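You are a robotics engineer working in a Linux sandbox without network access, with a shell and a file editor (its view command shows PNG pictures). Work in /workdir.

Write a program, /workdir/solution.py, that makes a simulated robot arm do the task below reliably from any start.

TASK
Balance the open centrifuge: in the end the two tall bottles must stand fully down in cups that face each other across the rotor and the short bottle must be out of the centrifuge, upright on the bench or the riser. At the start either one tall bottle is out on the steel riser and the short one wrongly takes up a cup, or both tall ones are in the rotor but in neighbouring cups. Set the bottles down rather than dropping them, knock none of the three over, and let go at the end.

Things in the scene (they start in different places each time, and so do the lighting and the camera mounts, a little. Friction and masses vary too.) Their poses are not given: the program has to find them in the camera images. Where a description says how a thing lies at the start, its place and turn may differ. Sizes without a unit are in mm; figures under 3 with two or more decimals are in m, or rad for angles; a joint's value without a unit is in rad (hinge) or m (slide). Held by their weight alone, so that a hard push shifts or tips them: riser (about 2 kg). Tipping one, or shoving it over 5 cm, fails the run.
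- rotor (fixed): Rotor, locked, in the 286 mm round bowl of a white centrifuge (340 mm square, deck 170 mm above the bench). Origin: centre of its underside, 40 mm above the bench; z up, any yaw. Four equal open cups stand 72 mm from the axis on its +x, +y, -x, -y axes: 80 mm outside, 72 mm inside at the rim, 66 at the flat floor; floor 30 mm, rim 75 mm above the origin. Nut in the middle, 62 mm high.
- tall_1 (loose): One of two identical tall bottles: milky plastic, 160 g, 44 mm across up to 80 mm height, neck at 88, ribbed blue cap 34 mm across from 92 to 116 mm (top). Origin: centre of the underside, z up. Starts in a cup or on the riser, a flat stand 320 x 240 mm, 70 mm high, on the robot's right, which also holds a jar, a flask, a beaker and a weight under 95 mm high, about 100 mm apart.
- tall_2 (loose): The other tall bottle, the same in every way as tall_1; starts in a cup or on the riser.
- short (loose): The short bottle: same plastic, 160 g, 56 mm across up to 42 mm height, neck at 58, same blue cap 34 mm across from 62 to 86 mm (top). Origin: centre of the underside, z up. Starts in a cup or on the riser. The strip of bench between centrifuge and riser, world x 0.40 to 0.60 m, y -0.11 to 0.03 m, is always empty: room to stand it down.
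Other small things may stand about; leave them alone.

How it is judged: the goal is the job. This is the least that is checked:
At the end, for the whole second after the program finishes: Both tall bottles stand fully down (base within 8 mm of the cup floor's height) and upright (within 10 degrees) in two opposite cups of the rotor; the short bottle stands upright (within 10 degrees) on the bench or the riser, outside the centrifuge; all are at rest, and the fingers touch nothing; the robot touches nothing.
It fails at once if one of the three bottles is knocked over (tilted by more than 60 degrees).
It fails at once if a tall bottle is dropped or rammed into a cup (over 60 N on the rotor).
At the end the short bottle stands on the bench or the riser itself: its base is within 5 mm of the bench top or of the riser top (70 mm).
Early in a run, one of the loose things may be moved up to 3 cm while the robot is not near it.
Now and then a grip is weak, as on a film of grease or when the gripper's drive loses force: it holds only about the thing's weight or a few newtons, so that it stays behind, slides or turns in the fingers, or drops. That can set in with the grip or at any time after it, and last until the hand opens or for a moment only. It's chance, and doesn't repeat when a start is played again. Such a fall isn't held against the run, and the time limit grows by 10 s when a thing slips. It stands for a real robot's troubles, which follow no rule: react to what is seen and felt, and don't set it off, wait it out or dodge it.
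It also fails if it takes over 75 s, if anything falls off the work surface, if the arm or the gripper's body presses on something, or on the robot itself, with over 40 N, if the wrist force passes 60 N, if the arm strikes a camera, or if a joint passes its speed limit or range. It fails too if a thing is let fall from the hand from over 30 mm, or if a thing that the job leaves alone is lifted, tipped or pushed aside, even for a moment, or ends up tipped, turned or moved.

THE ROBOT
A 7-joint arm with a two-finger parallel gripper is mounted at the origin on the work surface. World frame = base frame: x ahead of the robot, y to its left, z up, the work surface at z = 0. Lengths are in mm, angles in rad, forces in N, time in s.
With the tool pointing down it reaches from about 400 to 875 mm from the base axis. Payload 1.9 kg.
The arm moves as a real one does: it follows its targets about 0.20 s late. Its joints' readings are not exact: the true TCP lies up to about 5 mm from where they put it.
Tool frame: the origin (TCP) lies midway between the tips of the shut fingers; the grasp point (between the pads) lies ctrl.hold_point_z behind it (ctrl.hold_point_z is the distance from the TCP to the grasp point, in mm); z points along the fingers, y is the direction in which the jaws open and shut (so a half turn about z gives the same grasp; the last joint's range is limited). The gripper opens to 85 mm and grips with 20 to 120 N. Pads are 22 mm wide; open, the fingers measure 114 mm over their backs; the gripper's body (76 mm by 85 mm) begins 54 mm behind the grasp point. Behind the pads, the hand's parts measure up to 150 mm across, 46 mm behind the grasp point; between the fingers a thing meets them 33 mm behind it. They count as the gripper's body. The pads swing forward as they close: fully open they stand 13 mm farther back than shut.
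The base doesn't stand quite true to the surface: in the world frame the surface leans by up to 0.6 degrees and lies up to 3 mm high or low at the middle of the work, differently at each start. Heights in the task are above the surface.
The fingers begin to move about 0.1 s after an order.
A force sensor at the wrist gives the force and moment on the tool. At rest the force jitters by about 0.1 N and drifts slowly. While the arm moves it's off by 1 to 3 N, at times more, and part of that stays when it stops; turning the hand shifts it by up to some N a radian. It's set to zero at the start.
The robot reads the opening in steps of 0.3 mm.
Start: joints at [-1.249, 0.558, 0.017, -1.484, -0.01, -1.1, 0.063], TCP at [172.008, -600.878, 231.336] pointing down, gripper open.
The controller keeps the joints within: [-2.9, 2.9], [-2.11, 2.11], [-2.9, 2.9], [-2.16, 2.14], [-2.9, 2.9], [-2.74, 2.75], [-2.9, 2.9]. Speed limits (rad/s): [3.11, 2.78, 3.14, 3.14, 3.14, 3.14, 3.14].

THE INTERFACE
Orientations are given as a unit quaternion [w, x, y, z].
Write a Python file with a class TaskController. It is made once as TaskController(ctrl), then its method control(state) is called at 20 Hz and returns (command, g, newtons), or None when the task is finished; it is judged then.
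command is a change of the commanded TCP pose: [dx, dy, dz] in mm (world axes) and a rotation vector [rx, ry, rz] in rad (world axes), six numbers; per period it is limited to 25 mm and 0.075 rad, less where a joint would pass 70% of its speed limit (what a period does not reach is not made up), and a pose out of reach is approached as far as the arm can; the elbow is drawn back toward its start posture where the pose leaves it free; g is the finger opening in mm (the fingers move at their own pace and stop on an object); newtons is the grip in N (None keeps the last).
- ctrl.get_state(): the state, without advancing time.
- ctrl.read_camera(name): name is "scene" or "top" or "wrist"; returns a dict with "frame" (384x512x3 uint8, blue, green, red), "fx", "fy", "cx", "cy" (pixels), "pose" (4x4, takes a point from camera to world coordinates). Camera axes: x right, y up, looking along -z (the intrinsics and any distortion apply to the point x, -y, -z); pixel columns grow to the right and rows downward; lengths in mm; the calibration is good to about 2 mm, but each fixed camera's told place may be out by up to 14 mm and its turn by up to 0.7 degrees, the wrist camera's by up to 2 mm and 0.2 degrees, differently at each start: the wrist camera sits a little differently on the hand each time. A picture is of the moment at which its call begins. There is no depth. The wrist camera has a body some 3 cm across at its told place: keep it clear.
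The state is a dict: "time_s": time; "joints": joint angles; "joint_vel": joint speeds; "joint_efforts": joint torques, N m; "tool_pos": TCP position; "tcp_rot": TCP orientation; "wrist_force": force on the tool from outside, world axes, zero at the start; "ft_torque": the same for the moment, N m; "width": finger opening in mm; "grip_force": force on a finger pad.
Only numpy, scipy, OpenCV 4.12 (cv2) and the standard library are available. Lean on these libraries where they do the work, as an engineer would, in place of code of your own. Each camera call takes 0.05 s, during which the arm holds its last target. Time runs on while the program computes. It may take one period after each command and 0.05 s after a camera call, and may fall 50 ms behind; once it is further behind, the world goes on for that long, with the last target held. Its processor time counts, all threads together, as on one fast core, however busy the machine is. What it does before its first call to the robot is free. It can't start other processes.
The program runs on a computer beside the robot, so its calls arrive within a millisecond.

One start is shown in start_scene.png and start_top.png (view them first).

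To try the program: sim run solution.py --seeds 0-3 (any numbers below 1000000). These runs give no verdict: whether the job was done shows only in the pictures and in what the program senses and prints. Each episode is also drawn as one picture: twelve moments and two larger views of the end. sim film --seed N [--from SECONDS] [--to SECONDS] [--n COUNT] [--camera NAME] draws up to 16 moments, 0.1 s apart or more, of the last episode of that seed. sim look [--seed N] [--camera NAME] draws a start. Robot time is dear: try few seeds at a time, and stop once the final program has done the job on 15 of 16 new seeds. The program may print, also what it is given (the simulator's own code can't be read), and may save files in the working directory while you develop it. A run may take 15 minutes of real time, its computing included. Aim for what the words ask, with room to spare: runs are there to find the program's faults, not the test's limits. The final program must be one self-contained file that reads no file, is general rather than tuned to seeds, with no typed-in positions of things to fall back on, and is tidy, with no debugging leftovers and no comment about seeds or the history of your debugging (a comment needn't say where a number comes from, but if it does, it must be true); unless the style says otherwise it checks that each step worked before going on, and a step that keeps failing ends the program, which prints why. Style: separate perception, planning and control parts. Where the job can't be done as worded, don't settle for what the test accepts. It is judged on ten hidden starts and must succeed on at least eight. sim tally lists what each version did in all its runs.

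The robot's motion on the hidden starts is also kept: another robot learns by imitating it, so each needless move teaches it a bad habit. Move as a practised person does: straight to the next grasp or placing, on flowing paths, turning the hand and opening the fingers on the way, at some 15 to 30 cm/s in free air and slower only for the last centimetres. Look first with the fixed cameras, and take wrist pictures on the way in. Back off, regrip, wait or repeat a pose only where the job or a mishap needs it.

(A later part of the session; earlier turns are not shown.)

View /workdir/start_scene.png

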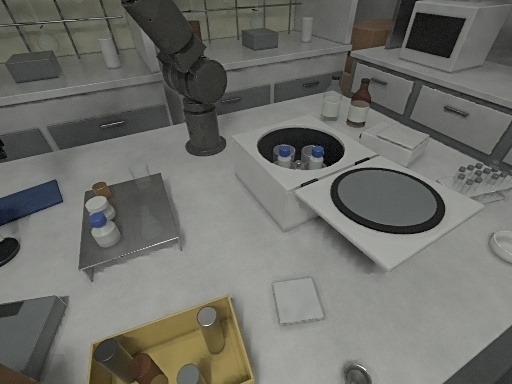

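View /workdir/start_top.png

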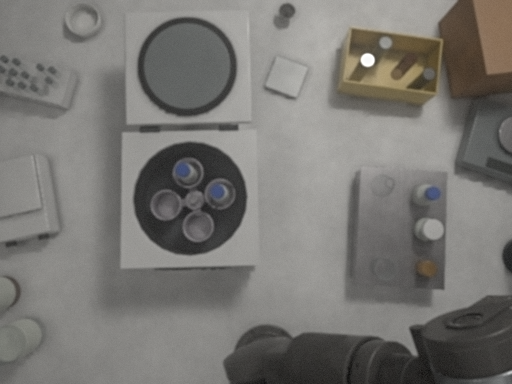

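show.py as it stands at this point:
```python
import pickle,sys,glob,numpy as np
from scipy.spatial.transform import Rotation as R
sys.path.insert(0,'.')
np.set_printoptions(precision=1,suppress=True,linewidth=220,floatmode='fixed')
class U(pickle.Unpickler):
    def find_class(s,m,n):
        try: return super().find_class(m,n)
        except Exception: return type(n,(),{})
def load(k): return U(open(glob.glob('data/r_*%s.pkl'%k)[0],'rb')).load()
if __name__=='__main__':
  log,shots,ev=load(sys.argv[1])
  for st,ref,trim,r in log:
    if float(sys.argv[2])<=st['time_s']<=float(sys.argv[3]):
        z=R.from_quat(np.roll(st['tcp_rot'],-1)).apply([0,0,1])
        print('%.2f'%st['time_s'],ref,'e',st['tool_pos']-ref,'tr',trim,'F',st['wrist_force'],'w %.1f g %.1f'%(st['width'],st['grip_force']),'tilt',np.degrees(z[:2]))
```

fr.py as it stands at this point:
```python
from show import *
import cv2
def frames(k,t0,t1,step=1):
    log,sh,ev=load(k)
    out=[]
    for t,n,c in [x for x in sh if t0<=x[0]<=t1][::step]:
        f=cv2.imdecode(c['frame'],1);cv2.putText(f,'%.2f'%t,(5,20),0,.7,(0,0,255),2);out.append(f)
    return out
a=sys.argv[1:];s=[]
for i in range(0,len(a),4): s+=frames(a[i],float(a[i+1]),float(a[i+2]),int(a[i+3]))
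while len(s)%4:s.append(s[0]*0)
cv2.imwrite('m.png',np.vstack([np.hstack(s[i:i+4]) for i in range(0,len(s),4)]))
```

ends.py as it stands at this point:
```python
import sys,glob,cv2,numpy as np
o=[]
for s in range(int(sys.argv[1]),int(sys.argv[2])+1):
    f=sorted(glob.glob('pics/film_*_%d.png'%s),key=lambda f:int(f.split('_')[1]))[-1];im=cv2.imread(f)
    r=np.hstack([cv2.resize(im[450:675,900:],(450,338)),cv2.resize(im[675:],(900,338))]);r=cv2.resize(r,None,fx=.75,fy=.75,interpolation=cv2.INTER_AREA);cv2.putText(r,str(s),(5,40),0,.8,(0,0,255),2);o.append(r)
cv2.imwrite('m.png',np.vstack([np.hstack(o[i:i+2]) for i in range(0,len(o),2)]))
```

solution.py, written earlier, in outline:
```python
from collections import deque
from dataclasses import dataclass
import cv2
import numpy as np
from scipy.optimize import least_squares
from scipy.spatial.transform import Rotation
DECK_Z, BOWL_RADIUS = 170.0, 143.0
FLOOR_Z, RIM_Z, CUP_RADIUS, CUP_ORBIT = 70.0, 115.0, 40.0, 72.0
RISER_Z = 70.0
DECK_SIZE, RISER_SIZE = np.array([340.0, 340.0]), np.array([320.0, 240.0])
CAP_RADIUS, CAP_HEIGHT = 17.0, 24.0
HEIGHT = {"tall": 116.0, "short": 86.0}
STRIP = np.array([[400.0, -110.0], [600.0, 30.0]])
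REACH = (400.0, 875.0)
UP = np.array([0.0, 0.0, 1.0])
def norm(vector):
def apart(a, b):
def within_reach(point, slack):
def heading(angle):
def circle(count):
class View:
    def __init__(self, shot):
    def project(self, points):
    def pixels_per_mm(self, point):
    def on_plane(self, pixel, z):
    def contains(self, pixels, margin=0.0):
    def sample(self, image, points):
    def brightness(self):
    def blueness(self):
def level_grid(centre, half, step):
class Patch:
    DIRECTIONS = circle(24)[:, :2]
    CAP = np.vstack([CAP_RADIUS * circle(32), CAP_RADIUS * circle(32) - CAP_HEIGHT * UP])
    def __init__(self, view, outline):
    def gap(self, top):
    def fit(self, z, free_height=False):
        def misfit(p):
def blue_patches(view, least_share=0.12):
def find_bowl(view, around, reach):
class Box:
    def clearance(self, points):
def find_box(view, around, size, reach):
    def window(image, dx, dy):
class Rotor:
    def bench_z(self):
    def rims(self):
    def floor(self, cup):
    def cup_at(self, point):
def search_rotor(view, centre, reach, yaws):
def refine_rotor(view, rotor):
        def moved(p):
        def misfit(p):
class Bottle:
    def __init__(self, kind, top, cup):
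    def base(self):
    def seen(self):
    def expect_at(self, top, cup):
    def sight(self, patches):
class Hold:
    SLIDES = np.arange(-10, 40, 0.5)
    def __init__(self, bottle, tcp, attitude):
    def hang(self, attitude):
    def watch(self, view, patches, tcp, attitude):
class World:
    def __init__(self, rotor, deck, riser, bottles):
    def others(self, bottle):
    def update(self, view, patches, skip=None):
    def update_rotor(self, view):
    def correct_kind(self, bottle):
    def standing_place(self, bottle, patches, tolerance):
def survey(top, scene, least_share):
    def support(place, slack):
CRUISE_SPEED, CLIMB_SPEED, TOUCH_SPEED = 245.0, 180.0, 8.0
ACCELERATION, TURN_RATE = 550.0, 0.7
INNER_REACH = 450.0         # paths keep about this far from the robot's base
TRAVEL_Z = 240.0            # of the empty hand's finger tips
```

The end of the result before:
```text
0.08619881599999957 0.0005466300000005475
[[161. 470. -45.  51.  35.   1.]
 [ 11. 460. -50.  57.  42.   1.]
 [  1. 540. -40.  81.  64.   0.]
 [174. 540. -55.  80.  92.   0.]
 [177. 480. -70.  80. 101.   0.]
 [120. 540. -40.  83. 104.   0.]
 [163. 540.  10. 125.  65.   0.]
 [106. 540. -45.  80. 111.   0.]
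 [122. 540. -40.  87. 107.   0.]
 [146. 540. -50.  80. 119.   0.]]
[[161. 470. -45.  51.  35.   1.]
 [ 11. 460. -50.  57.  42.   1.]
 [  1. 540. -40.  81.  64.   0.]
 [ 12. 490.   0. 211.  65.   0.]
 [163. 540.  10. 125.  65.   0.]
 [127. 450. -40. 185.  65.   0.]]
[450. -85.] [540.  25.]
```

```bash
cd /workdir; cat solution.py wrap.py > dev.py; for s in 2012 11 161 2003; do sim run dev.py --seeds $s | awk '!/  weak/ || (n++%8==0)'; done; python3 - <<'E'
import glob,cv2,numpy as np
o=[]
for s in (2012,11,161,2003):
    f=sorted(glob.glob('/workdir/pics/film_*_%d.png'%s),key=lambda f:int(f.split('_')[1]))[-1];o.append(cv2.resize(cv2.imread(f)[450:],None,fx=.8,fy=.8))
cv2.imwrite('/workdir/m.png',np.vstack([np.hstack(o[:2]),np.hstack(o[2:])]))
E
```

View /workdir/m.png

```text
seed 2012: ran (19.58 s, 0.18 s of it while the program computed)
  peaks (forces smoothed over 0.04 s; joint_speed as a share of its limit): {'wrist_N': 13.98, 'joint_speed': 0.28}
  printed:
    0.00 pick tall [ 427.4 -339.3  186. ] None
    3.11  gripped True [-0.6 -1.6  1.3] top [ 428.8 -325.1  186.6] n 5 wt 0.84 q7 0.7
    3.41   weak 0.0 [ 425.5 -323.5  162.4] 33.4 19.8
    At 3.5 s the grip on the tall bottle is weak: setting it down.
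    5.26  touch [1.2 0.2 0. ] [ 0.5 -0.6  4.6] slide 5.0
    5.46 pick tall [ 427.8 -326.   186.6] None
    6.11  gripped True [-0.2  0.1  1. ] top [ 430.2 -326.4  186.3] n 2 wt 1.00 q7 0.7
    9.71  rim [ 5.7  1.3 49.7] match 0.76
    10.91  touch [ 0.8 -2.4  0.1] [-1.4 -0.3  9.1] slide 1.0
    11.11 pick short [472.   91.1 162.2] 2
    13.46  gripped True [ 0.8 -0.8  0.9] top [468.8  91.1 155.7] n 12 wt 0.88 q7 2.1
    17.16  touch [ 0.2 -0.1  4. ] [0.6 1.4 2.8] slide 1.0
    18.21 end [('short', None, array([500.9, -84.8,  -1.5])), ('tall', 1, array([-1.3,  1.9,  1.5])), ('tall', 3, array([ 0.8, -1.4,  1.1]))]
    cpu max 0.025 q4min -1.98 file 81496931
seed 2012 drawn, picture: /workdir/pics/film_64_2012.png
1 run
seed 11: ran (17.37 s, 0.17 s of it while the program computed)
  peaks (forces smoothed over 0.04 s; joint_speed as a share of its limit): {'wrist_N': 30.32, 'joint_speed': 0.28}
  printed:
    0.00 pick tall [ 510.7 -228.3  186. ] None
    3.55  gripped True [-0.1 -2.1  1.5] top [ 521.2 -229.2  184.6] n 8 wt 0.80 q7 1.0
    7.05  rim [ 3.6  4.7 51.3] match 0.84
    7.80  touch [ 1.6 -2.9  4.5] [-2.2  2.6 26.3] slide 0.0
    8.00 pick short [508.5 126.3 155.4] 3
    10.40  gripped True [ 0.7 -0.9  0.6] top [507.7 123.5 152.5] n 9 wt 1.00 q7 1.2
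    14.95  touch [-0.5  1.  -0.7] [-1.   2.8 11.7] slide 0.0
    16.00 end [('short', None, array([ 520.1, -228.8,   68.2])), ('tall', 2, array([-0.2,  3. ,  4.2])), ('tall', 0, array([-0.1,  1.4, -1.1]))]
    cpu max 0.025 q4min -1.90 file 719194436
seed 11 drawn, picture: /workdir/pics/film_65_11.png
1 run
seed 161: ran (17.33 s, 0.18 s of it while the program computed)
  peaks (forces smoothed over 0.04 s; joint_speed as a share of its limit): {'wrist_N': 31.49, 'joint_speed': 0.18}
  printed:
    0.00 pick tall [ 450.  -241.3  186. ] None
    3.46  gripped True [-0.2 -1.3  1.4] top [ 443.8 -246.1  184.2] n 5 wt 0.82 q7 0.8
    6.96  rim [ 3.3  3.8 42.6] match 0.83
    7.86  touch [-0.  -2.5  1.5] [-0.4  0.7 19.8] slide 1.0
    8.06 pick short [525.5 107.7 154.3] 2
    10.41  gripped True [ 1.2 -1.7  1.2] top [524.9 107.5 155.8] n 9 wt 1.00 q7 1.9
    14.91  touch [ 0.1  2.6 -0.1] [0.2 1.2 3.2] slide 0.0
    15.96 end [('tall', 3, array([-2.2, -1.3, -0.1])), ('short', None, array([ 443.9, -245.1,   67.7])), ('tall', 1, array([-0.4, -0.1,  0.4]))]
    cpu max 0.021 q4min -1.94 file 385070855
seed 161 drawn, picture: /workdir/pics/film_66_161.png
1 run
seed 2003: ran (21.78 s, 0.18 s of it while the program computed)
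  peaks (forces smoothed over 0.04 s; joint_speed as a share of its limit): {'wrist_N': 25.82, 'joint_speed': 0.17}
  printed:
    0.00 pick tall [ 594.7 -161.3  186. ] None
    3.99  gripped True [ 0.  -2.1  1.5] top [ 599.  -166.8  182.7] n 6 wt 0.57 q7 1.1
    4.29   weak 0.0 [ 595.7 -166.8  158.2] 33.7 10.2
    At 4.3 s the grip on the tall bottle is weak: setting it down.
    6.09  touch [0.7 0.7 0.4] [-0.2 -0.4  4.4] slide 2.5
    6.29 pick tall [ 598.6 -167.8  182.7] None
    6.89  gripped True [-1.4  0.2  0.4] top [ 600.7 -167.7  182.1] n 2 wt 1.00 q7 1.1
    10.99  rim [ 2.4  4.3 50.8] match 0.69
    12.09  touch [ 1.1 -2.6  0.6] [-0.4 -0.4  3.5] slide 1.0
    12.29 pick short [463.1 315.5 151.5] 3
    14.74  gripped True [1.  0.2 1.5] top [462.9 315.2 151.8] n 12 wt 0.94 q7 2.1
    19.34  touch [-0.3  0.8  1.4] [-2.8  2.2 16.2] slide 0.0
    20.39 end [('tall', 0, array([-0.7,  2.7,  2.3])), ('short', None, array([450.9,  -3.9,  -4.6])), ('tall', 2, array([ 2.3, -1.8, -1.4]))]
    cpu max 0.025 q4min -2.07 file 779076467
seed 2003 drawn, picture: /workdir/pics/film_67_2003.png
1 run
```

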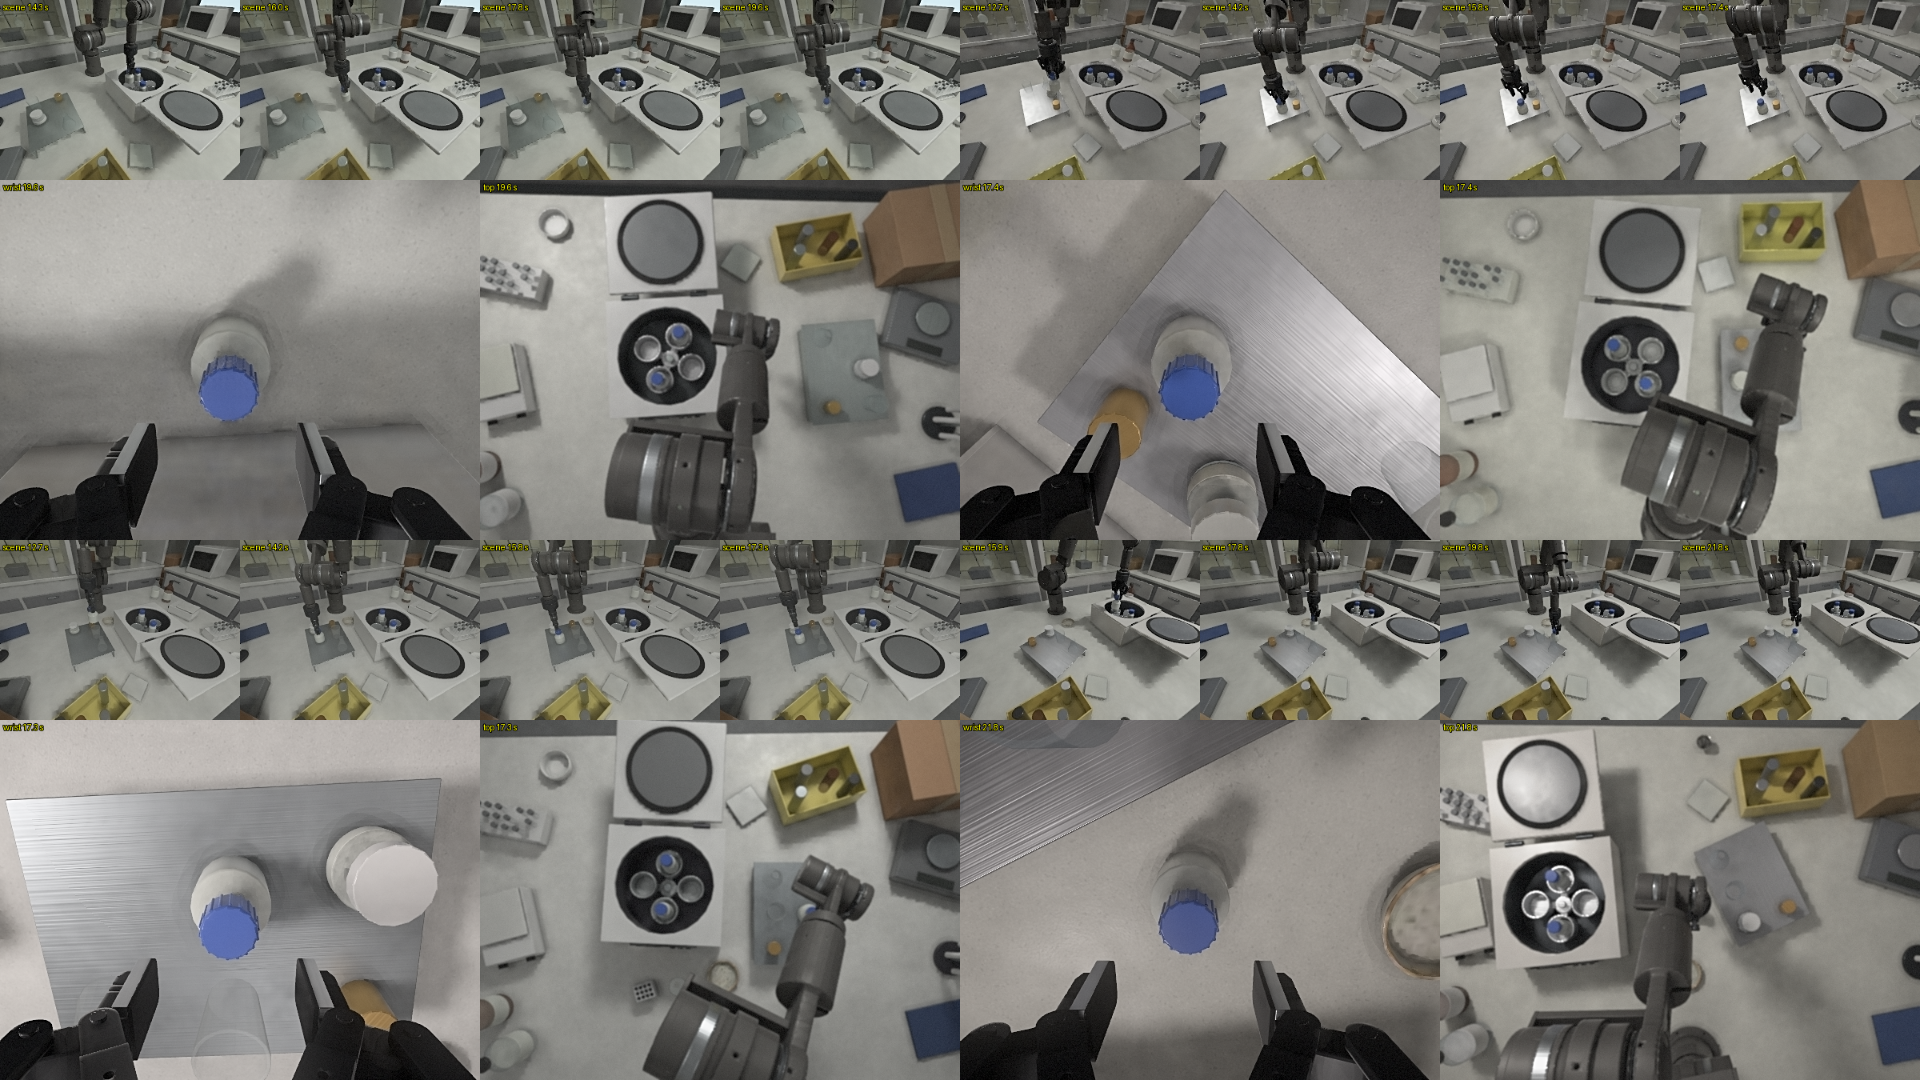

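```bash
cd /workdir; cat > t10.py <<'E'
from show import *
import cv2
from solution import *
log,sh,_=load('719194436')
V=[(t,View(dict(c,frame=cv2.imdecode(c['frame'],1)))) for t,n,c in sh]
w=survey(V[0][1],V[1][1],.12);r=w.rotor;tracks={0:[],2:[]}
for t,v in V[2:]:
    if 5.5<t<12.5:
        w.update_rotor(v);r2,m=refine_rotor(v,w.rotor);o=[]
        for p in blue_patches(v):
            q,e=p.fit(186,True);c=w.rotor.cup_at(q)
            if p.whole and e<.7 and c in tracks and abs(q[2]-186)<15 and t>8: tracks[c].append((q,(q-v.origin)/norm(q-v.origin)));o.append((c,q))
        print('%.1f'%t,r2.centre,round(m,2),o)
for c,T in tracks.items():
    A=sum(np.eye(3)-np.outer(d,d) for q,d in T);b=sum((np.eye(3)-np.outer(d,d))@q for q,d in T);print(c,len(T),np.linalg.solve(A,b),w.rotor.floor(c))
E
python3 t10.py; python3 show.py 719194436 7.5 8.1; python3 fr.py 719194436 8 9.6 2
```

View /workdir/m.png

```text
5.5 [448.0 174.5 117.3] 0.09 []
5.7 [447.2 175.3 119.2] 0.18 []
5.8 [446.1 185.9 107.8] 0.13 []
5.8 [446.3 186.7 107.8] 0.11 []
6.0 [450.2 174.2 120.6] 0.16 []
6.0 [462.6 181.5 110.5] 0.4 []
6.2 [462.5 181.7 110.1] 0.43 []
6.2 [462.5 181.7 110.2] 0.49 []
6.3 [462.8 181.7 110.7] 0.53 []
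6.5 [462.7 181.8 110.3] 0.64 []
6.5 [462.7 181.8 109.9] 0.76 []
6.7 [462.8 181.7 109.0] 0.84 []
6.8 [462.9 181.7 108.8] 0.79 []
6.8 [462.1 181.4 107.5] 0.76 []
7.0 [462.1 181.1 107.7] 0.72 []
7.0 [462.2 180.9 107.8] 0.72 []
7.2 [462.1 181.0 107.8] 0.69 []
7.2 [462.2 180.7 108.3] 0.67 []
8.0 [462.2 180.9 108.7] 0.56 []
8.1 [462.2 181.0 108.8] 0.55 [(0, array([518.1, 226.6, 181.2]))]
8.2 [462.1 180.9 109.2] 0.57 [(0, array([518.0, 226.5, 181.2]))]
8.3 [462.4 181.0 109.3] 0.56 [(0, array([518.3, 226.7, 181.2]))]
8.4 [462.6 181.1 110.0] 0.64 [(0, array([518.3, 226.5, 182.5]))]
8.5 [462.7 181.0 110.8] 0.63 [(0, array([518.5, 226.1, 184.0]))]
8.6 [462.5 180.9 111.1] 0.65 [(0, array([518.3, 225.6, 185.3]))]
8.7 [462.3 180.4 111.0] 0.68 [(0, array([518.1, 225.7, 184.4]))]
8.8 [462.4 179.6 110.8] 0.73 [(0, array([518.1, 225.1, 184.1]))]
8.9 [462.7 179.1 110.7] 0.79 [(0, array([518.1, 225.0, 183.4]))]
9.0 [463.1 178.3 111.4] 0.74 [(0, array([518.1, 224.5, 183.7]))]
9.1 [462.2 177.7 112.5] 0.58 [(0, array([517.4, 223.7, 184.1]))]
9.2 [462.3 178.3 111.0] 0.64 [(0, array([517.3, 224.2, 182.7]))]
9.3 [462.0 178.7 109.9] 0.66 [(2, array([405.9, 133.3, 182.6]))]
9.4 [461.6 179.3 108.4] 0.63 []
9.5 [461.4 179.8 107.4] 0.68 []
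9.6 [461.4 180.4 107.5] 0.62 []
10.4 [461.3 180.9 109.8] 0.32 []
10.5 [461.3 180.9 109.5] 0.32 []
10.6 [461.3 180.9 109.8] 0.32 []
10.7 [461.1 180.8 109.8] 0.33 []
10.8 [461.2 180.9 110.0] 0.33 []
10.9 [461.3 180.7 110.4] 0.38 []
11.0 [461.5 180.7 110.6] 0.42 []
11.1 [461.4 180.5 110.8] 0.42 []
11.2 [461.5 180.5 110.9] 0.48 []
11.3 [461.5 180.3 111.1] 0.49 []
11.4 [461.3 180.3 110.8] 0.53 []
11.5 [461.2 179.9 109.6] 0.55 []
11.6 [461.7 179.1 109.6] 0.53 []
11.7 [462.0 177.9 110.3] 0.48 []
11.8 [462.0 177.1 109.7] 0.4 []
11.9 [462.1 175.6 112.5] 0.32 []
12.0 [462.1 178.5 106.5] 0.25 []
12.1 [462.4 177.5 109.0] 0.33 []
12.2 [462.3 177.4 110.5] 0.25 []
12.3 [462.1 174.5 113.4] 0.21 []
12.4 [462.6 175.0 110.8] 0.15 []
0 12 [517.8 226.9 180.7] [517.8 225.5  65.8]
2 1 [412.2 130.8 191.1] [407.6 132.8  65.8]
7.50 [517.8 224.7 158.1] e [0.5 1.0 8.2] tr [-0.4  0.2 -1.2] F [-0.5  0.2 -1.2] w 32.8 g 39.8 tilt [0.1 0.0]
7.55 [517.8 224.8 157.4] e [0.4 0.4 6.7] tr [-0.4  0.2 -1.2] F [-0.5 -0.2 -1.0] w 32.8 g 39.8 tilt [ 0.1 -0.1]
7.60 [517.8 224.8 156.8] e [ 0.4 -0.1  5.5] tr [-0.4  0.2 -1.2] F [-0.2 -0.3 -1.2] w 32.8 g 39.8 tilt [ 0.1 -0.1]
7.65 [517.8 224.8 156.3] e [ 0.6 -0.5  4.6] tr [-0.4  0.2 -1.2] F [ 0.1  0.0 -0.8] w 32.8 g 39.8 tilt [ 0.1 -0.2]
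7.70 [517.8 224.9 155.8] e [ 0.7 -0.9  3.9] tr [-0.4  0.2 -1.2] F [-0.1  0.1 -0.6] w 32.8 g 39.8 tilt [ 0.2 -0.2]
7.75 [517.8 224.9 155.4] e [ 0.9 -1.2  3.4] tr [-0.4  0.2 -1.2] F [ 0.0 -0.2 -0.7] w 32.8 g 39.8 tilt [ 0.2 -0.3]
7.80 [517.8 224.9 158.9] e [ 1.2 -1.4 -0.5] tr [-0.4  0.2 -1.2] F [-2.2  2.6 26.3] w 32.8 g 42.4 tilt [ 0.3 -0.3]
7.85 [517.8 224.9 158.9] e [ 1.2 -1.3 -0.6] tr [-0.4  0.2 -1.2] F [-1.2  1.0 33.7] w 32.8 g 43.1 tilt [ 0.3 -0.3]
7.90 [517.8 224.9 158.9] e [ 1.1 -1.4 -0.5] tr [-0.4  0.2 -1.2] F [-0.2  1.7 29.7] w 32.8 g 42.8 tilt [ 0.3 -0.3]
7.95 [517.8 224.9 158.9] e [ 0.5 -1.4 -1.0] tr [-0.4  0.2 -1.2] F [0.1 0.2 0.3] w 38.7 g 0.0 tilt [ 0.2 -0.3]
8.00 [517.8 224.9 162.2] e [ 0.1 -1.5 -4.5] tr [-0.4  0.3 -1.1] F [-0.3 -0.4  0.1] w 45.9 g 0.0 tilt [ 0.2 -0.3]
8.10 [517.8 224.9 169.0] e [ -0.8  -1.4 -11.7] tr [-0.3  0.4 -1.0] F [-0.0 -0.1  0.4] w 59.6 g 0.0 tilt [ 0.1 -0.3]
```

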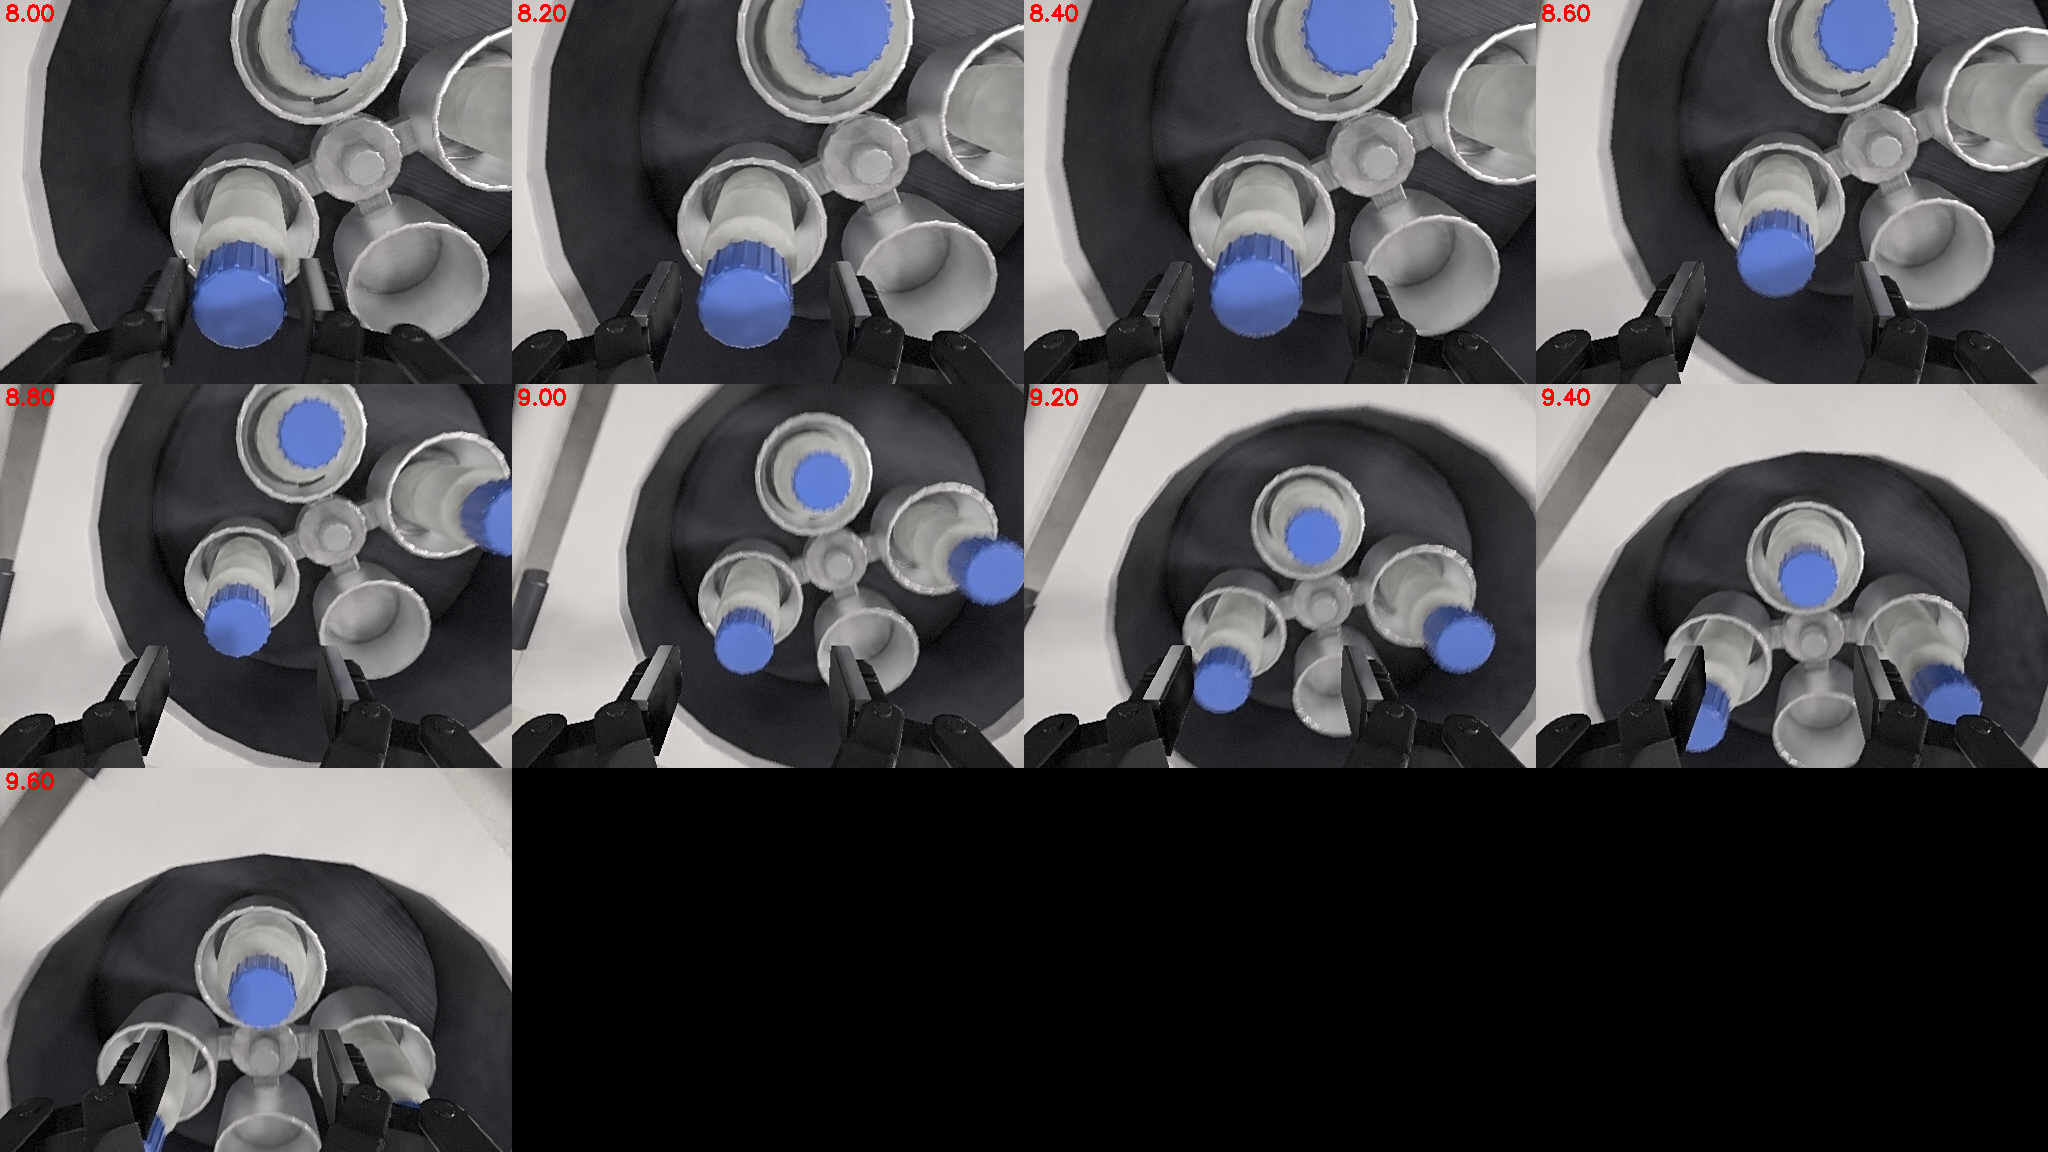

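```bash
cd /workdir; md5sum solution.py; sim run solution.py --seeds 3000-3007 | grep -v drawn; python3 ends.py 3000 3007
```

View /workdir/m.png

```text
1f67c196eda0abf7f9516466f7ed8e32  solution.py
seed 3000: ran (10.67 s, 0.12 s of it while the program computed)
  peaks (forces smoothed over 0.04 s; joint_speed as a share of its limit): {'wrist_N': 14.6, 'joint_speed': 0.19}
seed 3001: ran (17.47 s, 0.12 s of it while the program computed)
  peaks (forces smoothed over 0.04 s; joint_speed as a share of its limit): {'wrist_N': 31.09, 'joint_speed': 0.18}
seed 3002: stopped at 5.95 s: the force at the wrist passed 60 N (5.95 s, 0.12 s of it while the program computed)
  peaks (forces smoothed over 0.04 s; joint_speed as a share of its limit): {'wrist_N': 85.4, 'joint_speed': 0.22}
  printed:
    At 5.6 s the grip on the tall bottle is weak: setting it down.
seed 3003: ran (10.57 s, 0.12 s of it while the program computed)
  peaks (forces smoothed over 0.04 s; joint_speed as a share of its limit): {'wrist_N': 16.9, 'joint_speed': 0.17}
seed 3004: ran (17.88 s, 0.13 s of it while the program computed)
  peaks (forces smoothed over 0.04 s; joint_speed as a share of its limit): {'wrist_N': 49.37, 'joint_speed': 0.27}
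seed 3005: ran (10.67 s, 0.12 s of it while the program computed)
  peaks (forces smoothed over 0.04 s; joint_speed as a share of its limit): {'wrist_N': 17.58, 'joint_speed': 0.17}
seed 3006: ran (17.87 s, 0.12 s of it while the program computed)
  peaks (forces smoothed over 0.04 s; joint_speed as a share of its limit): {'wrist_N': 17.67, 'joint_speed': 0.15}
seed 3007: ran (9.89 s, 0.09 s of it while the program computed)
  peaks (forces smoothed over 0.04 s; joint_speed as a share of its limit): {'wrist_N': 25.55, 'joint_speed': 0.17}
8 run
```

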